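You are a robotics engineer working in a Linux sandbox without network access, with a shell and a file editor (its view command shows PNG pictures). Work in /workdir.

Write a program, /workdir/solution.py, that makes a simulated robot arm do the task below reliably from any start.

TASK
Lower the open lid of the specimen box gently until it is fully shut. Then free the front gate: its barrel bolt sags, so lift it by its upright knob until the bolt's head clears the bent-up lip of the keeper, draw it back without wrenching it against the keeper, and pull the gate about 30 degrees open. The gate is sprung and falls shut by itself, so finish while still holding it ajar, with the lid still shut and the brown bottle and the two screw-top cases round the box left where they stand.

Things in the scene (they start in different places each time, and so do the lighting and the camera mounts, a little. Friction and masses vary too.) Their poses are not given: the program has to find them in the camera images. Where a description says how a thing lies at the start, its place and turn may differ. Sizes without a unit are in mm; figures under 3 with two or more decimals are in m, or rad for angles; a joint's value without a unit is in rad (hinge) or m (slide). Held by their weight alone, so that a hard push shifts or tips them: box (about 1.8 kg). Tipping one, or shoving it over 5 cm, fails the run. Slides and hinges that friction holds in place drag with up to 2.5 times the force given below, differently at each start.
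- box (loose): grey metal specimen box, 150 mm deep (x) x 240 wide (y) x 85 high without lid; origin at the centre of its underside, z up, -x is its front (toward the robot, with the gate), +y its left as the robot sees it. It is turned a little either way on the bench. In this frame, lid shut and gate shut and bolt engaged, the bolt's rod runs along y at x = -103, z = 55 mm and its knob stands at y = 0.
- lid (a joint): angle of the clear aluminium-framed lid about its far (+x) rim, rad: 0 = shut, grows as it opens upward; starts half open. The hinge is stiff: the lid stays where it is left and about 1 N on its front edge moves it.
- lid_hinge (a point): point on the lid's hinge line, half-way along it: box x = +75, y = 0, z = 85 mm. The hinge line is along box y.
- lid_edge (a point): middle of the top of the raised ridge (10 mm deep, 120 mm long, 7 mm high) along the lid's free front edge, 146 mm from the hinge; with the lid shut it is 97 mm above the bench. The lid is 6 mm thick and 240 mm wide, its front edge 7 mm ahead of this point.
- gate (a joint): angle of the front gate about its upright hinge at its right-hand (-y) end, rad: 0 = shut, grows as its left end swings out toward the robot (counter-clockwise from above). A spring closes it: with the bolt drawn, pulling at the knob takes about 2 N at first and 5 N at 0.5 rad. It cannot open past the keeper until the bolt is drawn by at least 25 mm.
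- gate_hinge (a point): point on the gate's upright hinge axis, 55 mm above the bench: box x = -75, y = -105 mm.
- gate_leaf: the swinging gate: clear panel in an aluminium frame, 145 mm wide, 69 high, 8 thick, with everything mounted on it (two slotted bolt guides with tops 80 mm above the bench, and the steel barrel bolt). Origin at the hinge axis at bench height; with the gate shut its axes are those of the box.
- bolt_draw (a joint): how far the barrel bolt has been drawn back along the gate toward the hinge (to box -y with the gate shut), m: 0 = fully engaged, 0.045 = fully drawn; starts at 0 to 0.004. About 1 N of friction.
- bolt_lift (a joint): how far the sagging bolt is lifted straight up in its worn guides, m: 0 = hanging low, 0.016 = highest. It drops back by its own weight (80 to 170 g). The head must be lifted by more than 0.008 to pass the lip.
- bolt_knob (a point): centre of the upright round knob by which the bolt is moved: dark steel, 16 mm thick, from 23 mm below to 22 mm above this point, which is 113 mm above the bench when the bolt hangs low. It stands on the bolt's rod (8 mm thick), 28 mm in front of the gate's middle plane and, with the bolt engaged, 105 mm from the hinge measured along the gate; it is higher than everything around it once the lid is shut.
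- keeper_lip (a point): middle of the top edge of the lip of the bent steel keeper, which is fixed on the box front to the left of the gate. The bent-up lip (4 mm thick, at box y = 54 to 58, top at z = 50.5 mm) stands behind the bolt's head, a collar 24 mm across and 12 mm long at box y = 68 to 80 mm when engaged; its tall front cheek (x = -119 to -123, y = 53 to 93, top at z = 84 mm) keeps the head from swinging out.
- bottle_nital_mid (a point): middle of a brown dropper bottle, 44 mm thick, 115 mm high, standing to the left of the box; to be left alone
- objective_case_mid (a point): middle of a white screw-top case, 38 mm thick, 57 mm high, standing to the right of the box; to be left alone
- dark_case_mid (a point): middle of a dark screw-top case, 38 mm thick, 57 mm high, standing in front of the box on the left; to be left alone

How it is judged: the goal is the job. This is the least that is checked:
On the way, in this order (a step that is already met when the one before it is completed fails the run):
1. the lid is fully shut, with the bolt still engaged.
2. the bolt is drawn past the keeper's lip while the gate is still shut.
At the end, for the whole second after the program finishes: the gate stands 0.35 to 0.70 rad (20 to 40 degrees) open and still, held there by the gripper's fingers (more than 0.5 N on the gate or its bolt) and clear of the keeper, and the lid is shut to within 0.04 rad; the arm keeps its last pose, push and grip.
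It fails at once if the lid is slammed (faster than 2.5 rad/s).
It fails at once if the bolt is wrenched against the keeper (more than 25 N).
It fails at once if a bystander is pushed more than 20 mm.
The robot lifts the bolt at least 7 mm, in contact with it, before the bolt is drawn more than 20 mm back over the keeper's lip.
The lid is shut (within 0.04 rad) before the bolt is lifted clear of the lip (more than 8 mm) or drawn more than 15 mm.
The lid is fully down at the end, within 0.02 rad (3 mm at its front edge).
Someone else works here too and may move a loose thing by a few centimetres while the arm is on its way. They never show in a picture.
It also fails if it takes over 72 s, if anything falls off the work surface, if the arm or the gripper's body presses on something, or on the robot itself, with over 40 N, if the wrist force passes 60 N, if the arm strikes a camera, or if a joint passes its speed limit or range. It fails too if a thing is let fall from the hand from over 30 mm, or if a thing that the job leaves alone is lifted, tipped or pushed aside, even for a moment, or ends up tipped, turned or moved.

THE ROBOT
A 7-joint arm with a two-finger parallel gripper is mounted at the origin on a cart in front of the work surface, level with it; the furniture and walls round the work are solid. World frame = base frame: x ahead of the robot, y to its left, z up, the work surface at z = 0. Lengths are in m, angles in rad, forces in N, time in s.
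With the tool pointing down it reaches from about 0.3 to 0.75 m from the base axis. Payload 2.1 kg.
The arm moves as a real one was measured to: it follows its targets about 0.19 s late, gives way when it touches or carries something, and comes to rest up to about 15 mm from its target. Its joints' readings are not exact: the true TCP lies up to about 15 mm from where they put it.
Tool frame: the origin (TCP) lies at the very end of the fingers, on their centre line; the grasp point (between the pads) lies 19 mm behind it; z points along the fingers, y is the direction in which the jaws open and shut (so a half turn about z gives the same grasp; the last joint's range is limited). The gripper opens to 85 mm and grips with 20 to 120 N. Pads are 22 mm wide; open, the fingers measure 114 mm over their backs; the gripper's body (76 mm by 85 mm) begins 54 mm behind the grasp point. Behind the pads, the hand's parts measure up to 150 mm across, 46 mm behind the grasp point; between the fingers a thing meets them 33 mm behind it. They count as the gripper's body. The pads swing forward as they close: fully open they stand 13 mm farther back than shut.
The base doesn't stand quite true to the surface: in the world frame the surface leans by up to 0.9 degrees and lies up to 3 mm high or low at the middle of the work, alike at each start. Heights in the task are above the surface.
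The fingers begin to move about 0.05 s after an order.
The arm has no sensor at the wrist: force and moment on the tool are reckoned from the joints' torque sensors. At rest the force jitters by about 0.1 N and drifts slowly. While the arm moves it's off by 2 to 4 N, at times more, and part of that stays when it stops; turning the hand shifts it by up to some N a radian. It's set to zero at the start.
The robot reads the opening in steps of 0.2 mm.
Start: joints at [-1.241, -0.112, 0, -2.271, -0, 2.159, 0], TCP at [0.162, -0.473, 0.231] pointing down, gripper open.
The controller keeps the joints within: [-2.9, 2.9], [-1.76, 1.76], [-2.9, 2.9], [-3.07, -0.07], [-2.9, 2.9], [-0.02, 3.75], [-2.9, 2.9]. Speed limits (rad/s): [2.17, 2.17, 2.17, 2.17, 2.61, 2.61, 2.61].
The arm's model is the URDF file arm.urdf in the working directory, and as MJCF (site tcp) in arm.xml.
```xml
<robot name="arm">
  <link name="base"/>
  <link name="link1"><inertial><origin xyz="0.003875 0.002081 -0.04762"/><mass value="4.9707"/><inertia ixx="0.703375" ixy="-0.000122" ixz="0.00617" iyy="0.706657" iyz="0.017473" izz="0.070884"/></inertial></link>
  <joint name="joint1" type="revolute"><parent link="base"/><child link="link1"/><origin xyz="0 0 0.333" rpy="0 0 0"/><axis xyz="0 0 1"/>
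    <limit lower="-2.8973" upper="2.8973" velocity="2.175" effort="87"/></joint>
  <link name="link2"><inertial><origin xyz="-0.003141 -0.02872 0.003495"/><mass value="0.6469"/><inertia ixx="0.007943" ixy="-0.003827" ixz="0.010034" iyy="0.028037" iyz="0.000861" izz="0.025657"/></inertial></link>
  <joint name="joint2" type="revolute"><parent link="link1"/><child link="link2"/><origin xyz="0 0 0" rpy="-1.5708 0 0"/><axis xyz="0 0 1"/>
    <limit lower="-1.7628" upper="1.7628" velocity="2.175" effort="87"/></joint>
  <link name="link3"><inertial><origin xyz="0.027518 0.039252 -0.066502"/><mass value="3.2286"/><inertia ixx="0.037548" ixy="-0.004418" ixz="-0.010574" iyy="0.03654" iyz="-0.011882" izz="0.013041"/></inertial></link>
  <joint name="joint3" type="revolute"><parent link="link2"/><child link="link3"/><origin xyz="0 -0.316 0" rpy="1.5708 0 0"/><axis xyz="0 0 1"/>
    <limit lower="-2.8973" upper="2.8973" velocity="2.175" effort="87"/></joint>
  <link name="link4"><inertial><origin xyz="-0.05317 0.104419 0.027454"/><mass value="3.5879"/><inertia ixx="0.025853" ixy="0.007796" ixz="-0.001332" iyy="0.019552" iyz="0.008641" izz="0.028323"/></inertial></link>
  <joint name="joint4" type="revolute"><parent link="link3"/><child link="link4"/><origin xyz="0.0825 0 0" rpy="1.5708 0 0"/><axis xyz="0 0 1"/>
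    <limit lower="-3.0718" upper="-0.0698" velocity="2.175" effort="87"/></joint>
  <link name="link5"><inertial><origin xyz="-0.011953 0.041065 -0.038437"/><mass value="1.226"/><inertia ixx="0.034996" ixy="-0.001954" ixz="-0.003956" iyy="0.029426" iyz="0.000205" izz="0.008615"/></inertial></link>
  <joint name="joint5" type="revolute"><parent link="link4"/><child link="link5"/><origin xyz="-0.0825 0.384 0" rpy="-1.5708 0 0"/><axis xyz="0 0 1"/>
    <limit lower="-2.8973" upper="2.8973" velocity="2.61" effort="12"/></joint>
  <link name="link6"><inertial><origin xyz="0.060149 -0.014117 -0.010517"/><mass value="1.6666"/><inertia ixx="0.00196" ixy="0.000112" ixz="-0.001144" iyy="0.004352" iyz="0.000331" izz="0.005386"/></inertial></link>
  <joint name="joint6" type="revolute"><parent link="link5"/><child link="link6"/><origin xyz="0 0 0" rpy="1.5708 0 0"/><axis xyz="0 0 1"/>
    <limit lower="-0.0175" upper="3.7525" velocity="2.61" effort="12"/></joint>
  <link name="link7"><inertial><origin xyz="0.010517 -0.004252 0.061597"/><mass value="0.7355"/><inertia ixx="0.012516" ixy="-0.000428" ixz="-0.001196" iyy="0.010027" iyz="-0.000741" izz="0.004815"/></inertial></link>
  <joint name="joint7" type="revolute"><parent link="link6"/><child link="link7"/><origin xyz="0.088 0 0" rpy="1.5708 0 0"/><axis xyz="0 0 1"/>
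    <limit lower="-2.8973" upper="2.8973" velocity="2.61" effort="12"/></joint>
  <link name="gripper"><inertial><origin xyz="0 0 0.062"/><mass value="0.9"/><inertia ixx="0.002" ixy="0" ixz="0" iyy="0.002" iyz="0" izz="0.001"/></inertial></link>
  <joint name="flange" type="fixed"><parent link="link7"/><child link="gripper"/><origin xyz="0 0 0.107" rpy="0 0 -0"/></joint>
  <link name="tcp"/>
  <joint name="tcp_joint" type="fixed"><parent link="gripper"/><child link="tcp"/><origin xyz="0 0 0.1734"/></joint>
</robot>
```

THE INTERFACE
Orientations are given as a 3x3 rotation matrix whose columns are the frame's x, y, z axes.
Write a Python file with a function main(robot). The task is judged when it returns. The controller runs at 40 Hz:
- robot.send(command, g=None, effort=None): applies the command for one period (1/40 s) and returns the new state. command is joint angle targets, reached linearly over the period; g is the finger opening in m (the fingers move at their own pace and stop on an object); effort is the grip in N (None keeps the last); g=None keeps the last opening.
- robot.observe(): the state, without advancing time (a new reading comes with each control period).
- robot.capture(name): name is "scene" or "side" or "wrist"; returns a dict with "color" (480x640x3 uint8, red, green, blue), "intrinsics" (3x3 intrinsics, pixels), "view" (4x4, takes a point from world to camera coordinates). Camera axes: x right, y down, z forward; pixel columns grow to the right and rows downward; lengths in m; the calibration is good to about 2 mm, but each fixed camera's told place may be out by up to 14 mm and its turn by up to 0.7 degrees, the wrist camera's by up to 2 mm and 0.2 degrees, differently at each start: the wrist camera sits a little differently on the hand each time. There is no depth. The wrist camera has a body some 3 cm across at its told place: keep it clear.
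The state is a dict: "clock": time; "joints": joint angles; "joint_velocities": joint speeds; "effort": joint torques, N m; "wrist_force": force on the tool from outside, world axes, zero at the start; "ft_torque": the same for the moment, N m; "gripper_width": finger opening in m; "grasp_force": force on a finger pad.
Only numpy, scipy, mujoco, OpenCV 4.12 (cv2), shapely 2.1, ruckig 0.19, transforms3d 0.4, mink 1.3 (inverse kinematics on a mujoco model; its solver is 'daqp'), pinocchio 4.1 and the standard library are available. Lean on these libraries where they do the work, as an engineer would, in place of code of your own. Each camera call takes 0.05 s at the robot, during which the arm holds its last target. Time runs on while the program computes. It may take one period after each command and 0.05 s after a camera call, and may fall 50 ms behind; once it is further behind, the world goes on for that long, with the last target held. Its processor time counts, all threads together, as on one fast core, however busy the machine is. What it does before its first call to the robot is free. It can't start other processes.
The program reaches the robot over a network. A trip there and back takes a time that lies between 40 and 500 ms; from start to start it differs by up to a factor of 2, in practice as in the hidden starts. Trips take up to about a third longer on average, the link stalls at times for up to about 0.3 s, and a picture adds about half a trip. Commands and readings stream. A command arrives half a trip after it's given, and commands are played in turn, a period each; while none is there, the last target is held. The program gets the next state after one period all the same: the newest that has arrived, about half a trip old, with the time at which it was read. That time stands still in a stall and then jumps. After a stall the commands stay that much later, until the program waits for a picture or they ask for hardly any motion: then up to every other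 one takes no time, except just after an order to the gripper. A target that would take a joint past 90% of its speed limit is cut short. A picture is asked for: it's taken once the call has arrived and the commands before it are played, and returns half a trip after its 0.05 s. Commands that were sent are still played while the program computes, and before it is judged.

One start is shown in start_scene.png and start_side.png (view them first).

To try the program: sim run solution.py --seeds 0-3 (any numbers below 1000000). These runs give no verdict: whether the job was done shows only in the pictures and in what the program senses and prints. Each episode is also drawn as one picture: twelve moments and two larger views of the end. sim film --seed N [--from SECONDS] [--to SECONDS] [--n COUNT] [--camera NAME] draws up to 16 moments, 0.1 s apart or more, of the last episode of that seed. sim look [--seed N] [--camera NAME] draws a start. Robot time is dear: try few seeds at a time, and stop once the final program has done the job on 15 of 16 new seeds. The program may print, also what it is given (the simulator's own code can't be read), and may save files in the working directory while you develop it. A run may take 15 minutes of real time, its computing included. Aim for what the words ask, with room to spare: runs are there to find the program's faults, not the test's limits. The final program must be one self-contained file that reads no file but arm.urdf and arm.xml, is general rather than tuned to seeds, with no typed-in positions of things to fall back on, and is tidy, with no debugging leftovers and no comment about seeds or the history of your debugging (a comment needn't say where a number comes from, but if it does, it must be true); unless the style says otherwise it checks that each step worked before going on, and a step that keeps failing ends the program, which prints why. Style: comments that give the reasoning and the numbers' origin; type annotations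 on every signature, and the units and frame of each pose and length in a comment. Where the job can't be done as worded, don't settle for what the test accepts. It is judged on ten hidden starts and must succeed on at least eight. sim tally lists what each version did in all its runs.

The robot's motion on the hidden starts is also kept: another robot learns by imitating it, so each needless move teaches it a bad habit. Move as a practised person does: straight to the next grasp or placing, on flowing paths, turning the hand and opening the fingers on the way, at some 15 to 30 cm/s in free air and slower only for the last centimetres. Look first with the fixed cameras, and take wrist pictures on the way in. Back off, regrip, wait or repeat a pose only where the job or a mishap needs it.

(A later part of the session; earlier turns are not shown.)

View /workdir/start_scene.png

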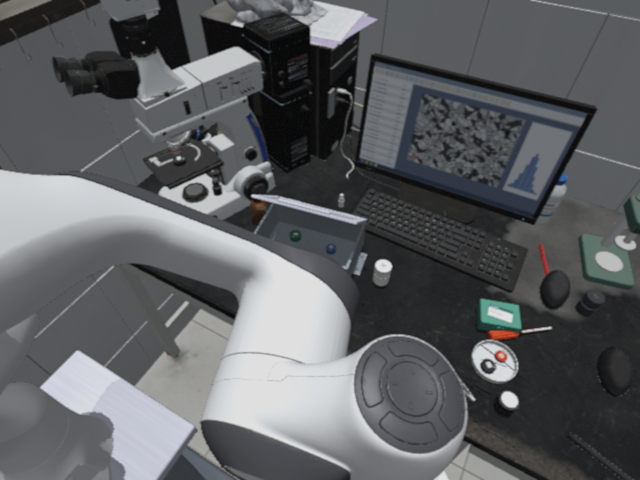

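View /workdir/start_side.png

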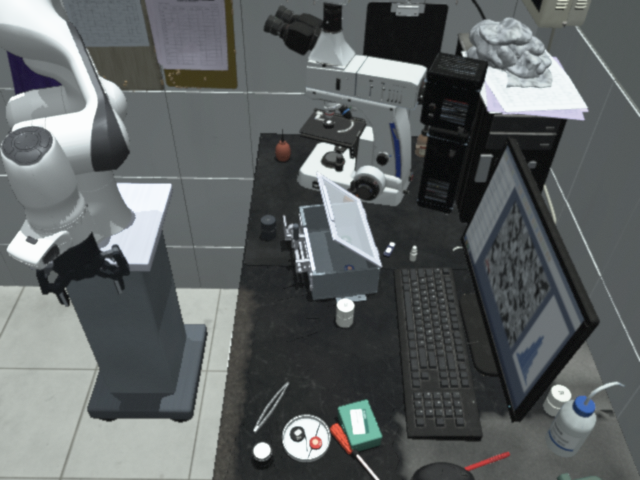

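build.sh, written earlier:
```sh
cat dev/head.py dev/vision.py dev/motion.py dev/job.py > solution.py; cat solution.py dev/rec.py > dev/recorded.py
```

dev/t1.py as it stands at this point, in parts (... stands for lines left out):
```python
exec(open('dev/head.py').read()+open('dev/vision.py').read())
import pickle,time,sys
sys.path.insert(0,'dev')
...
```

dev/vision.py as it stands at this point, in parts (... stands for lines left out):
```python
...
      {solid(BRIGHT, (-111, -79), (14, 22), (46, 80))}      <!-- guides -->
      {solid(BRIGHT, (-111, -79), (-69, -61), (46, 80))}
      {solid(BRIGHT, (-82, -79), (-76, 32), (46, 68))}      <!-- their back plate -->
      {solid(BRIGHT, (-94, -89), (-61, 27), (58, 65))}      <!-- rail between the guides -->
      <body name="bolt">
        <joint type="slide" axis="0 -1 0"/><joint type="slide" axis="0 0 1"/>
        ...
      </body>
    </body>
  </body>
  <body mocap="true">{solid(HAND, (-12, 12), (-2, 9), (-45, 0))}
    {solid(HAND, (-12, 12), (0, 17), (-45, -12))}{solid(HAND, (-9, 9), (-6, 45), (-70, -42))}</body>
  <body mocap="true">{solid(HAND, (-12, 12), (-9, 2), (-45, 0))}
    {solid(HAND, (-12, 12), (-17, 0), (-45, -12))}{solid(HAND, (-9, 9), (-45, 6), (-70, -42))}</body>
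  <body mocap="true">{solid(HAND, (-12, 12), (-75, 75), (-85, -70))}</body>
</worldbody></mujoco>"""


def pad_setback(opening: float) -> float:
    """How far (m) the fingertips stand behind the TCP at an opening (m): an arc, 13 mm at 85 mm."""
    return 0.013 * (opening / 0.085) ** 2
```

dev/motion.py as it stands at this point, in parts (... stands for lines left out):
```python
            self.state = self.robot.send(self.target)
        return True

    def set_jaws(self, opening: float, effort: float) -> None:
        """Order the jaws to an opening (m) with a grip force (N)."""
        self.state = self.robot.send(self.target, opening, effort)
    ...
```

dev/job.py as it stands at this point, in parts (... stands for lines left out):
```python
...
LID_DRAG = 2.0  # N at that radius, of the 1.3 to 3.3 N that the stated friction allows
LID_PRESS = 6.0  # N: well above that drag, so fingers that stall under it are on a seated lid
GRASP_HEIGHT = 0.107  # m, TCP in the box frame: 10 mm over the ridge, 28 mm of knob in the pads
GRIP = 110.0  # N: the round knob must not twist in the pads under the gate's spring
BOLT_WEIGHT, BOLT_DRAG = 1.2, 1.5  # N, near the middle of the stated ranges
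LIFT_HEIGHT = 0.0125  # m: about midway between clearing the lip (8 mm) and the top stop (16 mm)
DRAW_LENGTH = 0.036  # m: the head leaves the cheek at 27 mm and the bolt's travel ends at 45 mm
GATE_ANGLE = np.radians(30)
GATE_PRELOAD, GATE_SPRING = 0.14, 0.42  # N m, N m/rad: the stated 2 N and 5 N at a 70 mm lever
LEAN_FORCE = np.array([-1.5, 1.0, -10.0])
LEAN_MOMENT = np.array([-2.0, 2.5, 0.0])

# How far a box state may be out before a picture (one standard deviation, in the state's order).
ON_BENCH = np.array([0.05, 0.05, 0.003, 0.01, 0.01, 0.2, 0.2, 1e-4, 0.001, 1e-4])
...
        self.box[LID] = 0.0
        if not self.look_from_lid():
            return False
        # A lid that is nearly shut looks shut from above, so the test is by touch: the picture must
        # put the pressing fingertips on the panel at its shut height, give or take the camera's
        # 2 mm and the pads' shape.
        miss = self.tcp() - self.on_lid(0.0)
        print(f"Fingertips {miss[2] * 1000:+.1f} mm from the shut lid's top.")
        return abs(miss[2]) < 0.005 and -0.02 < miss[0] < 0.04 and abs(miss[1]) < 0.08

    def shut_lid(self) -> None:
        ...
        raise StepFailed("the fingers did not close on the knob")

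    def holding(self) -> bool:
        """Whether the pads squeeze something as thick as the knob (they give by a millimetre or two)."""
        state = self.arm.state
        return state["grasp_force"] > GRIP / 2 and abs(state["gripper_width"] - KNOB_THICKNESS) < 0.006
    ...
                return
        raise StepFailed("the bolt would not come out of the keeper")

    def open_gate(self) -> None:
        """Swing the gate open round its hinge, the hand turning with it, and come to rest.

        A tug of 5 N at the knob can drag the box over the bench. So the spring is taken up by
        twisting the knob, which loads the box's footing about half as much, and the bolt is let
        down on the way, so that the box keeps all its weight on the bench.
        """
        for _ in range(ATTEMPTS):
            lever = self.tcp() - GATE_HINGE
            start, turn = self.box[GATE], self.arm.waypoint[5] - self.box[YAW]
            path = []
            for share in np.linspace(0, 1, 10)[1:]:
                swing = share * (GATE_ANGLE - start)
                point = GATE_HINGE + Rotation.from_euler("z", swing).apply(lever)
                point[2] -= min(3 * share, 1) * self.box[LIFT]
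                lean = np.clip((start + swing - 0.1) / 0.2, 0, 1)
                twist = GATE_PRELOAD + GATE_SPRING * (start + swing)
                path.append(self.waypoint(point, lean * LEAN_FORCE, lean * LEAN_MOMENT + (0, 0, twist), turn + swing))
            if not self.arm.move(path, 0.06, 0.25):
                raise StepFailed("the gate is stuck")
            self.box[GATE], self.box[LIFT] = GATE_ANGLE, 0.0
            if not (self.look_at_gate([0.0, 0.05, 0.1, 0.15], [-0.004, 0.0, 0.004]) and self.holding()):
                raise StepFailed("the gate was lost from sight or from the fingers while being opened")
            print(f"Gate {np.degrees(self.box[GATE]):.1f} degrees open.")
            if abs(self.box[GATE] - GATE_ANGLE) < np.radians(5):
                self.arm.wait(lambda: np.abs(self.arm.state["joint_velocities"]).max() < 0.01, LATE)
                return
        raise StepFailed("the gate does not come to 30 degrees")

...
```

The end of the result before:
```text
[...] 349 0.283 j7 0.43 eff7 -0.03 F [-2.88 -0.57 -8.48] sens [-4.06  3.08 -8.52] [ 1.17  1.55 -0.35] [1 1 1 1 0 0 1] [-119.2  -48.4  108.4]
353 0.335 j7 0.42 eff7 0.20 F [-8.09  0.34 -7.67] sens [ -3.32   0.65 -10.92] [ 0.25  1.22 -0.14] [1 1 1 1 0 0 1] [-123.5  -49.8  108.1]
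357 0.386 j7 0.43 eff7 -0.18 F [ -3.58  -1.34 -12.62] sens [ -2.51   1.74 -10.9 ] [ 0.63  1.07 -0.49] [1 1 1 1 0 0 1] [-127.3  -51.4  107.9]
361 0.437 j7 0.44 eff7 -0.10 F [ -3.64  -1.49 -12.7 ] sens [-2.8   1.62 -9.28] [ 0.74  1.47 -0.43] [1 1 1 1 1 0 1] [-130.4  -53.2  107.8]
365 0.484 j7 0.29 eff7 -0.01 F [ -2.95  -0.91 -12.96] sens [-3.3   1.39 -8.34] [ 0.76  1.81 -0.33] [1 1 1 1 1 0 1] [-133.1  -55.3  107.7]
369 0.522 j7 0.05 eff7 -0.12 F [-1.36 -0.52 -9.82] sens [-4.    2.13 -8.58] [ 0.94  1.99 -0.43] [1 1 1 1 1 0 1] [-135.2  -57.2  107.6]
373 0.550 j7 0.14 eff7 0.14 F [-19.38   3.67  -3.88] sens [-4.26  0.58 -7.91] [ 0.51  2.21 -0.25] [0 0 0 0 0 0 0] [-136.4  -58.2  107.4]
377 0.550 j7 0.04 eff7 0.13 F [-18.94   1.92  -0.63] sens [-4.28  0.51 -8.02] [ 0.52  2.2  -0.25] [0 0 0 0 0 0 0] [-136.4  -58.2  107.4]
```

```bash
cd /workdir; export OMP_NUM_THREADS=1 OPENBLAS_NUM_THREADS=1; python - <<'E'
s=open('dev/vision.py').read()
a=s.index('      {solid(BRIGHT, (-94, -89)');b=s.index('    </body>\n  </body>\n  <body mocap')
s=s[:a]+'''      <body name="slide">
        <joint type="slide" axis="0 -1 0"/>
        {solid(BRIGHT, (-94, -89), (-68, 27), (58, 65))}    <!-- rail that is drawn with the bolt -->
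        <body name="bolt">
          <joint type="slide" axis="0 0 1"/>
          {solid(BRIGHT, (-107, -99), (-76, 68), (51, 59), "y")}   <!-- rod -->
          {solid(BRIGHT, (-115, -91), (68, 80), (43, 67), "y")}    <!-- head -->
          {solid(BRIGHT, (-107, -99), (-4, 4), (55, 90), "z")}     <!-- stem -->
          {solid(DARK, (-111, -95), (-8, 8), (90, 135), "z")}      <!-- knob -->
        </body>
      </body>
'''+s[b:]
s=s.replace('''(m): an arc, 13 mm at 85 mm."""
    return 0.013 * (opening / 0.085) ** 2''','''(m).

    The stated 13 mm when fully open; the cube follows the flat start of the pads' arc.
    """
    return 0.013 * (opening / 0.085) ** 3''')
open('dev/vision.py','w').write(s)
s=open('dev/motion.py').read()
s=s.replace('''    def set_jaws(''','''    def at_rest(self) -> bool:
        """Whether the newest reading has every joint slower than 0.01 rad/s."""
        return np.abs(self.state["joint_velocities"]).max() < 0.01

    def set_jaws(''')
open('dev/motion.py','w').write(s)
s=open('dev/job.py').read()
s=s.replace('''        # A lid that is nearly shut looks shut from above, so the test is by touch: the picture must
        # put the pressing fingertips on the panel at its shut height, give or take the camera's
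        # 2 mm and the pads' shape.
''','''        # A lid that is nearly shut looks shut from above, so the test is by touch: the pressing
        # fingertips must have stalled on the panel at its shut height, give or take twice the
        # wrist camera's 2 mm.
        self.arm.wait(self.arm.at_rest, LATE)
''').replace('abs(miss[2]) < 0.005','abs(miss[2]) < 0.004')
s=s.replace('GRIP = 110.0  # N: the round knob must not twist in the pads under the gate\'s spring','GRIP = 110.0  # N: the round knob must pass on the twist and the lean below without slipping')
s=s.replace("(they give by a millimetre or two)","(they give by some 3 mm)")
s=s.replace('''LEAN_FORCE = np.array([-1.5, 1.0, -10.0])
LEAN_MOMENT = np.array([-2.0, 2.5, 0.0])
''','''
# The box was measured to slide at as little as 3 N, and then the gate's own spring spins it round
# the gate's hinge. What resists is the friction of the corners far from that hinge, so the hand
# leans on the knob: 10 N at (-0.13, -0.06) m together with this moment, of which the arm's own give
# takes a good part, bears down on about the box's middle. Box frame; N and N m.
LEAN_FORCE = np.array([-1.5, 0.5, -10.0])
LEAN_MOMENT = np.array([-2.0, 2.5, 0.0])
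''')
a=s.index('    def open_gate');b=s.index('\n\ndef main')
s=s[:a]+'''    def open_gate(self) -> None:
        """Swing the gate open round its hinge, the hand turning with it, and come to rest.

        A plain tug at the knob can drag the box over the bench. So the spring is taken up by
        twisting the knob, and the bolt is let down on the way so that the hand can lean on it.
        """
        for firmness in (1.0, 1.4):  # a gate left short means the box has slipped: lean harder
            lever = self.tcp() - GATE_HINGE
            start, turn = self.box[GATE], self.arm.waypoint[5] - self.box[YAW]
            path = []
            for angle in np.linspace(start, GATE_ANGLE, 10)[1:]:
                point = GATE_HINGE + Rotation.from_euler("z", angle - start).apply(lever)
                point[2] -= np.interp(angle, (0.0, 0.12), (0.0, self.box[LIFT]))
                lean = np.interp(angle, (0.1, 0.27), (0.0, firmness))  # not before the bolt is down
                moment = lean * LEAN_MOMENT + (0, 0, GATE_PRELOAD + GATE_SPRING * angle)
                path.append(self.waypoint(point, lean * LEAN_FORCE, moment, turn + angle - start))
            if not self.arm.move(path, 0.06, 0.25):
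                raise StepFailed("the gate is stuck")
            self.box[GATE], self.box[LIFT] = GATE_ANGLE, 0.0
            if not (self.look_at_gate([0.0, 0.05, 0.1, 0.15], [-0.008, -0.004, 0.0]) and self.holding()):
                raise StepFailed("the gate was lost from sight or from the fingers while being opened")
            print(f"Gate {np.degrees(self.box[GATE]):.1f} degrees open.")
            if abs(self.box[GATE] - GATE_ANGLE) < np.radians(6):
                self.arm.wait(self.arm.at_rest, LATE)
                return
        raise StepFailed("the gate does not come to 30 degrees, and going on would only turn the box")
'''+s[b:]
open('dev/job.py','w').write(s)
E
sh dev/build.sh; sim run dev/recorded.py --seeds 5,9-15 > out.txt; grep -v drawn out.txt | cut -c1-210; python dev/audit.py $(grep REC out.txt | awk '{print $2}')
```

```text
seed 5: ran (14.31 s, 0.89 s of it while the program computed)
  peaks (forces smoothed over 0.04 s; joint_speed as a share of its limit): {'wrist_N': 13.14, 'joint_speed': 0.23}
  printed:
     0.23 [ 0.5562 -0.1242  0.0003  0.0005 -0.0007 -0.0224  0.4907  0.     -0.      0.    ] sup 0.79 d [ 556.2 -124.2    0.3  -22.4] tcp [-386.1 -357.9  231.5] [ 0.  -0.   0.1]
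     3.19 [ 0.5672 -0.1371  0.0052 -0.0308 -0.0192 -0.0432  0.4761  0.      0.0008 -0.    ] sup 0.86 d [ 11.1 -12.9   4.9 -20.8] tcp [-31.6  11.6 202.2] [ 0.7 -2.6 -0.5]
     5.64 [ 0.5697 -0.1363  0.0056 -0.0292 -0.0238 -0.0395  0.0002  0.      0.001  -0.    ] sup 0.82 d [2.5 0.7 0.4 3.7] tcp [-29.3  -1.   90. ] [ 1.  -2.6  8.5]
    Fingertips +1.1 mm from the shut lid's top.
     9.53 [ 0.5686 -0.1363  0.0047 -0.0295 -0.0238 -0.0393  0.0001  0.002   0.0363  0.0133] sup 0.86 d [-1.1 -0.  -0.9  0.2] tcp [-102.4  -38.6  121.4] [ 0.3 -1.2  1.1]
     11.57 [ 0.564  -0.1352  0.0029 -0.0283 -0.0257  0.0091  0.0001  0.49    0.0298  0.0004] sup 0.85 d [-4.6  1.1 -1.8 48.3] tcp [-134.5  -53.8  109.2] [ 4.9 -1.3  8.6]
    Gate 28.1 degrees open.
    Done: holding the gate ajar.
    REC 3882291793
seed 9: ran (14.61 s, 0.86 s of it while the program computed)
  peaks (forces smoothed over 0.04 s; joint_speed as a share of its limit): {'wrist_N': 11.05, 'joint_speed': 0.25}
  printed:
     0.24 [ 0.5821 -0.2139 -0.0015  0.0022 -0.0017  0.3027  0.733  -0.      0.0001 -0.    ] sup 0.80 d [ 582.1 -213.9   -1.5  302.7] tcp [-478.2 -122.4  233.3] [-0.1 -0.1  0. ]
     3.15 [ 0.5969 -0.2283  0.0079 -0.0227 -0.0144  0.2963  0.7414  0.      0.0028 -0.    ] sup 0.86 d [ 14.8 -14.4   9.4  -6.4] tcp [-30.   18.1 227.8] [-0.9  3.2 -1.3]
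     5.95 [ 0.5997 -0.2264  0.0082 -0.0205 -0.0196  0.3008  0.0002  0.      0.0033 -0.    ] sup 0.82 d [2.8 1.9 0.3 4.5] tcp [-29.3  -0.7  88.5] [-0.7  1.7  6.6]
    Fingertips -0.5 mm from the shut lid's top.
     9.80 [ 0.5983 -0.2269  0.0072 -0.0207 -0.0195  0.3008  0.0002  0.0015  0.0349  0.0131] sup 0.91 d [-1.4 -0.5 -0.9  0. ] tcp [-101.9  -37.6  121.1] [-2.4  1.3 -2.2]
     11.87 [ 0.5963 -0.2276  0.0059 -0.0212 -0.0206  0.3058  0.0002  0.5275  0.0335  0.0007] sup 0.83 d [-2.  -0.7 -1.4  5. ] tcp [-133.7  -58.5  109. ] [-0.1  1.9  6.2]
    Gate 30.2 degrees open.
    Done: holding the gate ajar.
    REC 460524533
seed 10: ran (15.12 s, 0.89 s of it while the program computed)
  peaks (forces smoothed over 0.04 s; joint_speed as a share of its limit): {'wrist_N': 13.21, 'joint_speed': 0.23}
  printed:
     0.28 [ 0.5772 -0.124  -0.001   0.0018 -0.0028  0.2865  0.66    0.      0.     -0.    ] sup 0.87 d [ 577.2 -124.    -1.   286.5] tcp [-496.9 -217.8  232.8] [0.1 0.1 0. ]
     3.38 [ 0.5877 -0.1538  0.0055 -0.0329 -0.0224  0.2826  0.6641  0.      0.0005 -0.    ] sup 0.93 d [ 10.5 -29.7   6.5  -3.8] tcp [-21.8  31.2 222.1] [-0.1 -1.8  1.6]
     6.12 [ 0.5906 -0.153   0.0063 -0.0319 -0.0257  0.2874  0.0002  0.      0.0008 -0.    ] sup 0.87 d [2.9 0.8 0.7 4.8] tcp [-30.4   0.2  90.1] [-2.7 -1.2  9.2]
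    Fingertips +1.2 mm from the shut lid's top.
     10.18 [ 0.5893 -0.1538  0.0055 -0.0308 -0.0253  0.2934  0.0003  0.      0.0333  0.0124] sup 0.93 d [-1.4 -0.9 -0.8  6. ] tcp [-102.2  -34.4  120.4] [-2.9  1.  -0.3]
     12.31 [ 0.5864 -0.1548  0.0037 -0.028  -0.0261  0.2974  0.0002  0.5021  0.0326 -0.0003] sup 0.85 d [-2.9 -1.  -1.8  4. ] tcp [-134.9  -55.1  108.6] [ 3.8 -0.8  6.8]
    Gate 28.8 degrees open.
    Done: holding the gate ajar.
    REC 3817875276
seed 11: ran (14.08 s, 0.84 s of it while the program computed)
  peaks (forces smoothed over 0.04 s; joint_speed as a share of its limit): {'wrist_N': 11.29, 'joint_speed': 0.25}
  printed:
     0.23 [ 0.5753 -0.2309 -0.0002  0.0002 -0.0051 -0.2771  0.5326  0.      0.     -0.    ] sup 0.86 d [ 575.3 -230.9   -0.2 -277.1] tcp [-331.1 -346.2  232. ] [ 0.1 -0.   0. ]
     3.02 [ 0.5802 -0.243   0.0067 -0.0226 -0.0168 -0.294   0.5123  0.      0.0027 -0.    ] sup 0.91 d [  4.9 -12.1   6.9 -16.9] tcp [-28.4   9.7 205.7] [ 1.7 -0.5  2.1]
     5.46 [ 0.5827 -0.2419  0.0065 -0.0206 -0.0221 -0.2892  0.0002  0.      0.003  -0.    ] sup 0.85 d [ 2.5  1.1 -0.3  4.7] tcp [-29.4  -0.8  89.9] [-0.5 -0.5  9.9]
    Fingertips +1.0 mm from the shut lid's top.
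     9.32 [ 0.5819 -0.2418  0.0053 -0.0199 -0.0221 -0.2891  0.0004  0.0014  0.0327  0.0127] sup 0.91 d [-0.9  0.1 -1.2  0.1] tcp [-102.6  -35.1  121.1] [0.9 0.1 0.2]
     11.38 [ 0.5795 -0.2402  0.0031 -0.0201 -0.023  -0.2818  0.0004  0.5299  0.0315 -0.0002] sup 0.87 d [-2.4  1.7 -2.2  7.3] tcp [-136.   -57.4  108.7] [ 6.3 -1.8  9.2]
    Gate 30.4 degrees open.
    Done: holding the gate ajar.
    REC 2467214328
seed 12: ran (14.83 s, 0.86 s of it while the program computed)
  peaks (forces smoothed over 0.04 s; joint_speed as a share of its limit): {'wrist_N': 11.01, 'joint_speed': 0.24}
  printed:
     0.28 [ 0.549  -0.166  -0.0007  0.0001 -0.0027 -0.1982  0.5857  0.      0.     -0.    ] sup 0.75 d [ 549.  -166.    -0.7 -198.2] tcp [-318.8 -377.5  232.5] [-0.1  0.   0. ]
     3.22 [ 0.5662 -0.1769  0.0078 -0.0202 -0.0194 -0.2117  0.5954  0.      0.0003 -0.    ] sup 0.93 d [ 17.1 -10.9   8.5 -13.5] tcp [-39.1   6.5 211. ] [ 0.2 -1.4 -0.1]
     5.88 [ 0.5691 -0.1745  0.008  -0.0212 -0.0227 -0.2087  0.0003  0.      0.0008 -0.    ] sup 0.84 d [3.  2.5 0.2 3.1] tcp [-30.   -1.7  87.8] [-2.6  0.4  7.6]
    Fingertips -1.1 mm from the shut lid's top.
     9.91 [ 0.568  -0.1747  0.0068 -0.0206 -0.023  -0.2077  0.0001  0.0014  0.0357  0.0136] sup 0.90 d [-1.1 -0.2 -1.2  0.9] tcp [-102.5  -37.5  122. ] [-2.2  0.3 -0.3]
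     12.03 [ 0.5651 -0.1756  0.0042 -0.0196 -0.0256 -0.2099  0.0001  0.5304  0.0337  0.0004] sup 0.83 d [-2.9 -0.9 -2.6 -2.1] tcp [-135.5  -58.6  109.1] [ 1.9  1.2 11.6]
    Gate 30.4 degrees open.
    Done: holding the gate ajar.
    REC 495358472
seed 13: ran (14.37 s, 0.86 s of it while the program computed)
  peaks (forces smoothed over 0.04 s; joint_speed as a share of its limit): {'wrist_N': 11.72, 'joint_speed': 0.24}
  printed:
     0.25 [ 0.5658 -0.1789 -0.0002  0.0008 -0.0016 -0.1999  0.5124  0.      0.     -0.    ] sup 0.76 d [ 565.8 -178.9   -0.2 -199.9] tcp [-337.1 -368.7  232. ] [-0.   0.1  0.1]
     3.17 [ 0.5788 -0.1894  0.0074 -0.0157 -0.0218 -0.2068  0.4911  0.      0.0028 -0.    ] sup 0.90 d [ 13.  -10.5   7.6  -7. ] tcp [-35.    7.2 202.4] [3.6 0.1 1.3]
     5.63 [ 0.5819 -0.1868  0.0076 -0.0221 -0.0227 -0.2026 -0.      0.      0.0027  0.    ] sup 0.88 d [3.1 2.5 0.2 4.3] tcp [-30.2  -2.3  88.5] [1.  0.6 9.4]
    Fingertips -0.4 mm from the shut lid's top.
     9.54 [ 0.581  -0.1869  0.0069 -0.0202 -0.0225 -0.2046 -0.0001  0.0006  0.034   0.0127] sup 0.91 d [-0.9 -0.1 -0.7 -2.1] tcp [-102.6  -37.2  120.8] [ 1.9  0.3 -2.7]
     11.62 [ 0.5778 -0.1868  0.0044 -0.0197 -0.0248 -0.2022 -0.0002  0.5304  0.0322 -0.    ] sup 0.86 d [-3.2  0.1 -2.5  2.5] tcp [-135.4  -58.9  108.7] [ 5.8 -0.4  9.4]
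    Gate 30.4 degrees open.
    Done: holding the gate ajar.
    REC 3374912896
seed 14: ran (14.19 s, 0.89 s of it while the program computed)
  peaks (forces smoothed over 0.04 s; joint_speed as a share of its limit): {'wrist_N': 11.25, 'joint_speed': 0.28}
  printed:
     0.20 [ 0.6098 -0.207  -0.0016 -0.0003 -0.0013  0.3042  0.6947 -0.     -0.      0.    ] sup 0.84 d [ 609.8 -207.    -1.6  304.2] tcp [-507.  -120.   233.4] [ 0.2  0.1 -0. ]
     3.12 [ 0.6183 -0.2026  0.0081 -0.0241 -0.0201  0.2933  0.7126  0.      0.0014 -0.    ] sup 0.88 d [  8.4   4.4   9.7 -10.9] tcp [-29.4  -1.9 223.1] [-0.6  2.  -1.4]
     5.80 [ 0.6215 -0.2007  0.0082 -0.0211 -0.0233  0.2983  0.0001  0.      0.0017 -0.    ] sup 0.79 d [3.2 1.9 0.1 5. ] tcp [-30.1  -0.5  88.8] [ 1.5 -1.1  4.6]
    Fingertips -0.1 mm from the shut lid's top.
     9.56 [ 0.6202 -0.2012  0.0072 -0.0212 -0.0237  0.2982 -0.      0.0007  0.0333  0.0121] sup 0.91 d [-1.3 -0.5 -1.  -0.2] tcp [-102.   -35.6  119.8] [-1.3  1.9 -1.5]
     11.55 [ 0.6176 -0.2015  0.0055 -0.0214 -0.0253  0.3049  0.      0.5256  0.0347  0.0007] sup 0.86 d [-2.7 -0.2 -1.7  6.8] tcp [-134.1  -58.3  108.9] [3.5 2.  6.4]
    Gate 30.1 degrees open.
    Done: holding the gate ajar.
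    REC 742012253
seed 15: ran (13.84 s, 0.83 s of it while the program computed)
  peaks (forces smoothed over 0.04 s; joint_speed as a share of its limit): {'wrist_N': 11.27, 'joint_speed': 0.24}
  printed:
     0.18 [ 0.5577 -0.1855  0.     -0.0006  0.0008 -0.3696  0.662   0.      0.      0.    ] sup 0.86 d [ 557.7 -185.5    0.  -369.6] tcp [-264.9 -411.3  231.8] [ 0.   0.1 -0.1]
     2.94 [ 0.5627 -0.1957  0.0082 -0.0224 -0.0175 -0.3739  0.679   0.      0.0001 -0.    ] sup 0.88 d [  5.  -10.2   8.2  -4.3] tcp [-28.6   7.2 220.7] [-2.1 -0.9  1.9]
     5.53 [ 0.5653 -0.1935  0.0077 -0.0226 -0.0214 -0.3695  0.0001  0.      0.0006 -0.    ] sup 0.79 d [ 2.7  2.2 -0.5  4.4] tcp [-30.1  -2.   88.2] [-2.1 -0.2  9.5]
    Fingertips -0.7 mm from the shut lid's top.
     9.22 [ 0.5645 -0.1934  0.0067 -0.0222 -0.0218 -0.3687  0.0001  0.002   0.0359  0.0137] sup 0.86 d [-0.8  0.1 -1.   0.7] tcp [-102.6  -36.2  121.2] [-1.5  1.7  1. ]
     11.22 [ 0.5619 -0.193   0.004  -0.0214 -0.0251 -0.3705  0.0001  0.531   0.0371  0.0005] sup 0.80 d [-2.6  0.4 -2.7 -1.7] tcp [-135.5  -59.1  108.5] [-0.7 -1.7 12. ]
    Gate 30.4 degrees open.
    Done: holding the gate ajar.
    REC 1622139478
8 run
3882291793 box moved mm/mrad [-2.3  2.8 43. ] lid 0.014 gate 0.549 sup 0.70 tcp drift mm 0.02 w 0.0127
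460524533 box moved mm/mrad [-0.4  0.4  4. ] lid -0.016 gate 0.565 sup 0.71 tcp drift mm 0.02 w 0.0125
3817875276 box moved mm/mrad [ 0.4 -2.4 -9.8] lid 0.026 gate 0.563 sup 0.70 tcp drift mm 0.01 w 0.0127
2467214328 box moved mm/mrad [ 0.6 -0.3 -6.4] lid 0.029 gate 0.569 sup 0.82 tcp drift mm 0.02 w 0.0127
495358472 box moved mm/mrad [-1.1 -0.7 -5.1] lid 0.013 gate 0.571 sup 0.76 tcp drift mm 0.03 w 0.0125
3374912896 box moved mm/mrad [  0.7  -0.4 -13. ] lid 0.030 gate 0.567 sup 0.82 tcp drift mm 0.01 w 0.0125
742012253 box moved mm/mrad [-0.7  1.8  7.5] lid -0.036 gate 0.570 sup 0.65 tcp drift mm 0.01 w 0.0125
1622139478 box moved mm/mrad [-1.5  0.4 -9.7] lid -0.004 gate 0.547 sup 0.81 tcp drift mm 0.01 w 0.0125
```

View /workdir/a0.png

```bash
cd /workdir; sim film --seed 10 --from 3.3 --to 7.8 --n 16 --camera side; python dev/show.py 3817875276 4 | sed -n 22,66p
```

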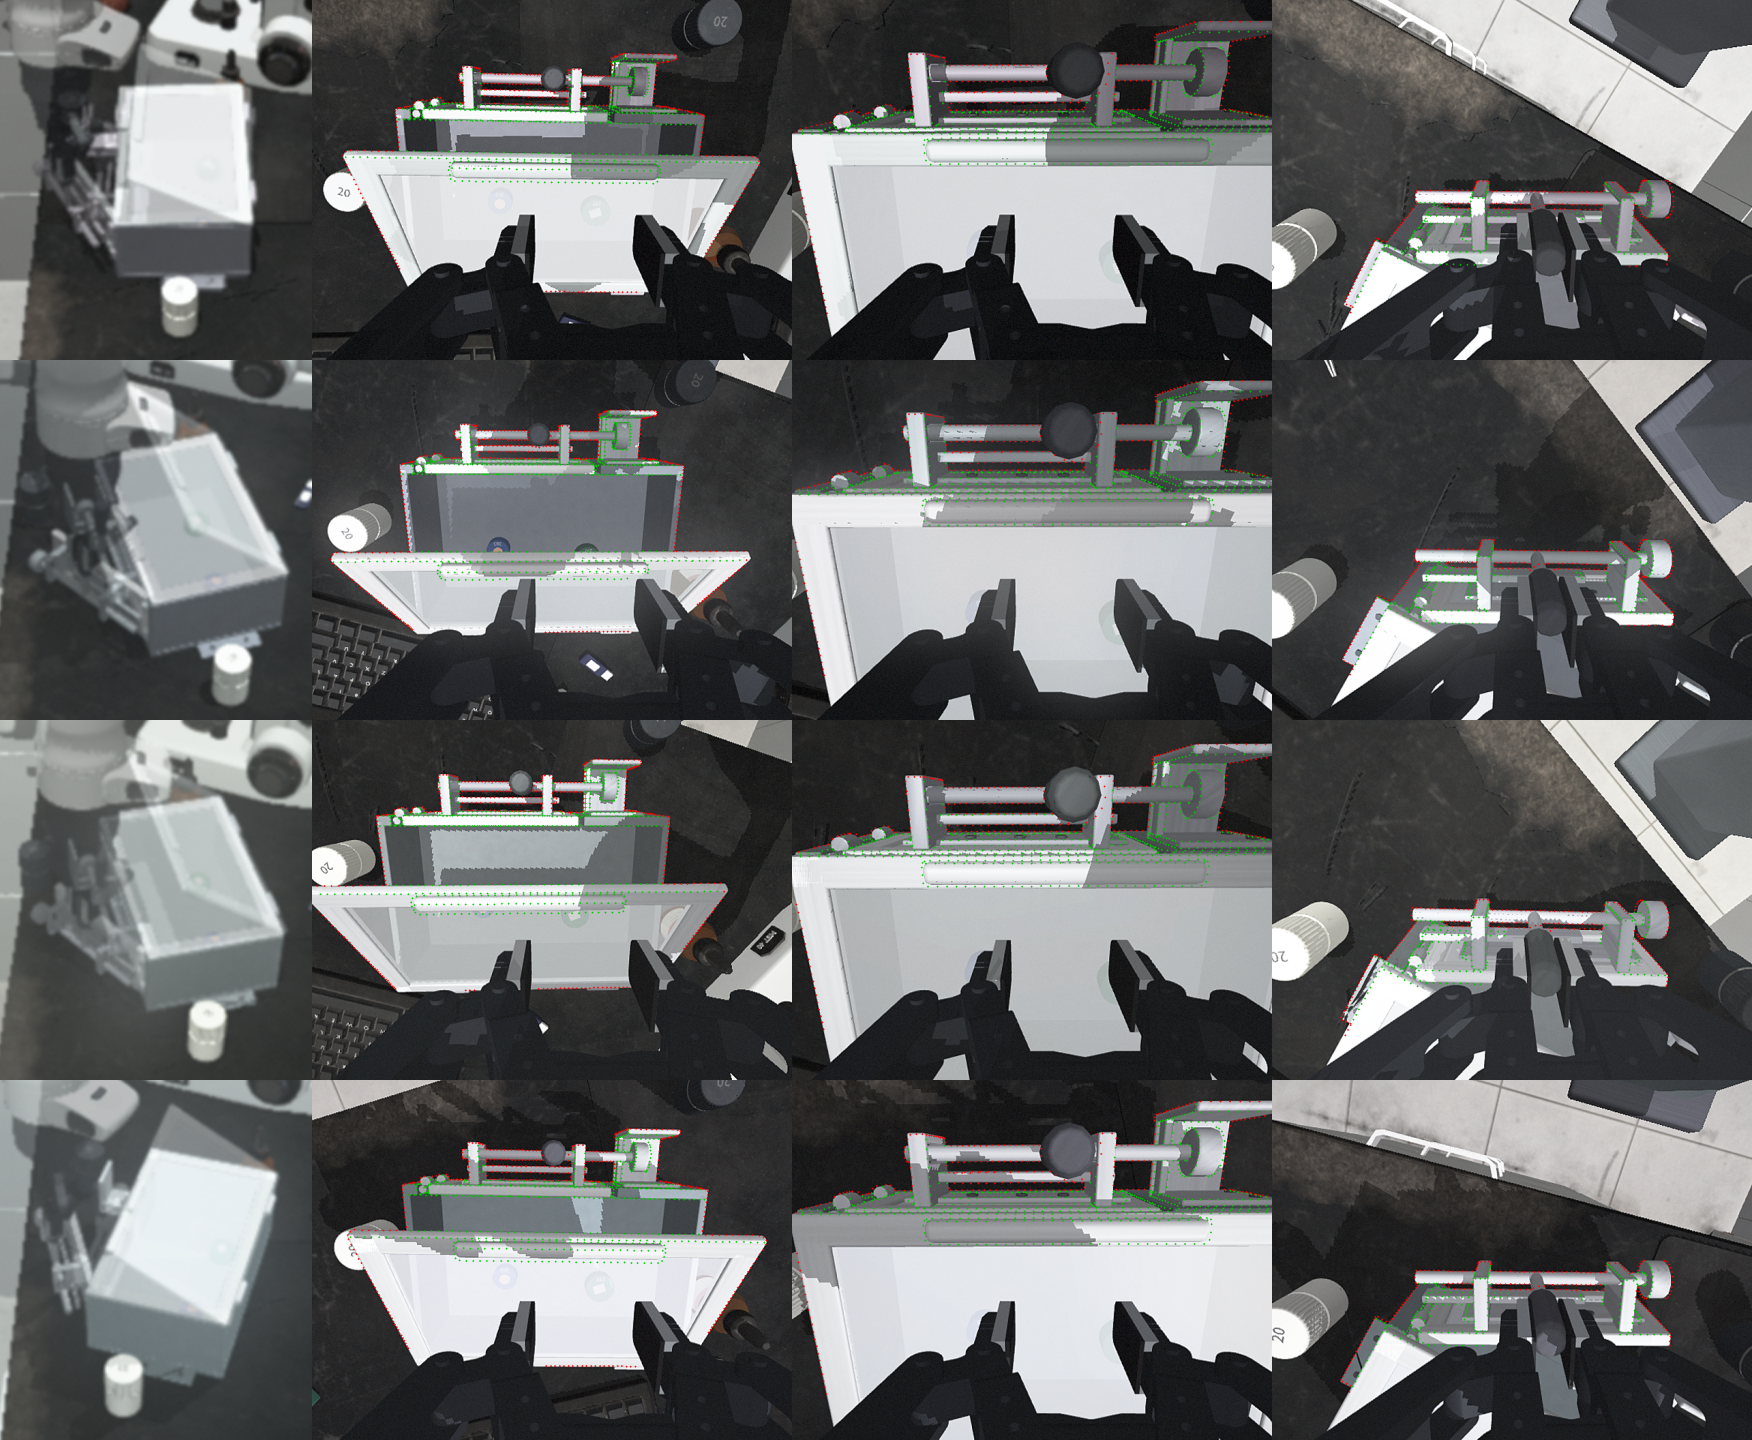

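```text
picture: /workdir/pics/part_1_10.png
84 2.73 [-33.4  -6.1 228.9] [-91.8 -34.5 229.3] [   1.8   -0.5 -191.2] [-1.2 -1.4 -0.7] 46.0 0
88 2.83 [-23.7  -1.7 228.8] [-66.3 -22.9 229.1] [   2.3   -0.7 -141.3] [-0.4 -1.6  1.3] 46.0 0
92 2.92 [-20.3  -0.1 228.8] [-44.9 -12.9 228.9] [  2.5  -0.6 -83.2] [ 0.8 -2.3 -0.4] 46.0 0
96 3.61 [-21.8  31.4 222.3] [-21.9  31.1 222.1] [-0.3  0.1  1.8] [-0.5 -1.6  1.3] 46.0 0
100 3.71 [-21.6  31.3 222.3] [-21.9  31.1 222.2] [-0.2  0.2  1.9] [-0.4 -1.7  1.4] 46.0 0
104 3.81 [-20.6  30.4 222. ] [-21.9  31.1 222.1] [0.7 0.8 2. ] [-0.4 -1.7  1.4] 46.0 0
108 3.91 [-18.   28.4 221.3] [-21.9  31.1 222.2] [2.9 2.  2.3] [-0.4 -1.8  1.5] 46.0 0
112 4.01 [-14.   25.2 220. ] [-21.6  30.9 222. ] [6.3 4.  3.1] [-0.5 -1.9  1.4] 46.0 0
116 4.11 [ -8.5  20.8 218.1] [-20.3  29.8 221.7] [10.2  6.4  3.3] [-0.4 -1.6  0.3] 46.0 0
120 4.21 [ -1.6  15.4 214.9] [-17.4  27.6 220.9] [13.9  8.9  2.7] [-0.8 -1.4  0.4] 46.0 0
124 4.31 [  6.2   9.1 209.8] [-12.7  24.  219.5] [17.2  9.7  2.4] [-0.2  0.3  0.5] 46.0 0
128 4.41 [ 13.5   3.  200.9] [ -6.8  19.3 217.3] [19.  10.1  2.2] [-0.6 -1.9  0.4] 46.0 0
132 4.51 [ 15.7   0.1 187.7] [  0.4  13.6 213.8] [16.2  8.2  1.7] [-0.6 -2.9  0.3] 46.0 0
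136 4.61 [ 11.9   0.  174.3] [  8.4   7.2 207.9] [9.6 4.2 0.7] [-1.  -1.9 -0.2] 46.0 0
140 4.71 [  4.    0.  162.9] [ 14.6   1.6 197.7] [ 3.5  0.9 -0.3] [-0.4 -2.3 -1.2] 46.0 0
144 4.81 [ -5.4  -0.  152.5] [ 14.6  -0.4 184.1] [ 0.7  0.4 -0.9] [-1.6 -1.  -0. ] 46.0 0
148 4.91 [-13.2   0.  140.9] [  9.3  -0.4 170.6] [-0.3  1.6 -0.9] [-0.8 -2.1 -1.8] 46.0 0
152 5.01 [-19.3  -0.  128.9] [  0.   -0.2 158.5] [ 0.2  4.3 -0.3] [ 0.2 -1.9  0.2] 46.0 0
156 5.11 [-23.4  -0.  117.9] [ -8.3  -0.3 147.2] [1.3 2.7 0.4] [-0.3 -1.1  1.3] 46.0 1
160 5.21 [-26.   -0.  108.4] [-15.1  -0.4 135.8] [1.5 0.4 0.5] [-0.8 -1.7  0.4] 46.0 1
164 5.31 [-27.5  -0.  100.7] [-19.8  -0.3 124.8] [ 1.8 -2.1  1.4] [ 1.5 -1.5 -0.2] 46.0 1
168 5.41 [-28.4   0.   95. ] [-22.9  -0.3 114.4] [ 1.7 -2.9  0.1] [ 1.7 -1.   1.6] 46.0 1
172 5.51 [-28.8   0.   91.2] [-24.8  -0.4 105.4] [ 2.1 -3.3 -0.8] [ 1.2 -0.4  1.2] 46.0 1
176 5.61 [-29.    0.   89.3] [-26.1  -0.4  98.1] [ 2.5 -3.1 -1.3] [-0.2 -1.1  2. ] 46.0 1
180 5.71 [-29.    0.   88.9] [-27.1  -0.1  92.1] [ 2.7 -1.8 -1.2] [-0.6 -1.7  1.9] 46.0 1
184 6.31 [-32.    0.2  88.3] [-30.4   0.2  90.1] [ 1.  -2.2 -0.5] [-3.  -0.3  9.3] 46.0 5
188 6.41 [-32.    0.2  89.5] [-30.4   0.2  90.1] [ 1.  -2.1 -0.8] [-2.9 -0.3  9.4] 46.0 5
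192 6.51 [-32.1   0.2  94. ] [-30.4   0.2  90.1] [ 0.8 -1.5 -1.6] [-3.  -0.3  9.3] 46.0 5
196 6.61 [-34.6   0.  101.9] [-30.4   0.2  90.1] [ 0.5 -0.5 -3.1] [-2.8 -0.3  9.3] 46.0 5
200 6.71 [-44.5  -0.3 108.5] [-30.6   0.3  90.4] [ 0.6  1.3 -4.4] [-1.2 -1.9  0.6] 46.0 0
204 6.81 [-58.7  -0.5 110.3] [-32.8   1.2  91.4] [ 4.4  7.8 -2.7] [-0.5 -1.7 -0.9] 46.0 0
208 6.91 [-73.4  -0.7 109.9] [-38.1   1.2  96.4] [ 6.9  9.3 -0.8] [ 0.8 -1.   0.1] 46.0 0
212 7.01 [-86.2  -0.8 108.8] [-49.4   0.1 102.5] [6.3 7.3 0.3] [-0.4 -1.8 -0.3] 46.0 0
216 7.11 [-95.5  -0.8 107.8] [-62.8  -1.2 106.7] [3.9 3.1 0.8] [-0.3 -2.8 -0.3] 46.0 0
220 7.21 [-101.    -0.8  107.2] [-76.5  -1.8 108.9] [1.4 0.5 1.1] [ 1.2 -1.5 -0.6] 46.0 0
224 7.31 [-102.8   -0.8  107. ] [-88.2  -1.7 109.2] [ 0.1 -0.6  1.4] [-0.7 -1.7  2.5] 46.0 0
228 7.41 [-103.    -0.8  107. ] [-96.6  -1.4 108.6] [-0.2 -0.7  1.6] [-1.5 -1.   1.8] 46.0 0
232 7.51 [-103.    -0.8  107. ] [-101.2   -1.2  107.9] [ 0.1 -0.6  1.5] [-1.4 -1.   1.5] 46.0 0
236 7.61 [-103.    -0.8  107. ] [-102.6   -1.1  107.4] [ 0.6 -0.3  1.3] [-2.4 -0.9  0.6] 46.0 0
240 7.71 [-103.    -0.8  107. ] [-102.8   -1.2  107.3] [ 0.8 -0.2  0.9] [-2.  -1.2  0.6] 43.6 0
244 7.81 [-103.    -0.8  107. ] [-102.8   -1.3  107.3] [ 0.8 -0.2  0.8] [-1.8 -1.2  0.5] 28.9 0
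248 7.91 [-103.    -0.8  107. ] [-102.8   -1.2  107.3] [ 1.1 -0.4  0.6] [-3.1 -1.2  5.2] 14.5 45
252 8.01 [-103.    -0.8  107. ] [-103.    -1.1  107.6] [ 1.3 -1.4  0.7] [-1.  -0.5  1.5] 12.7 108
256 8.11 [-103.    -0.9  107.8] [-103.    -1.1  107.6] [ 1.4 -1.6  0.9] [-1.1 -0.4  1.2] 12.7 108
260 8.21 [-102.9   -1.   110.3] [-102.9   -1.1  107.6] [ 1.4 -1.6  1. ] [-0.9 -0.2  1.4] 12.7 108
```

View /workdir/pics/part_1_10.png

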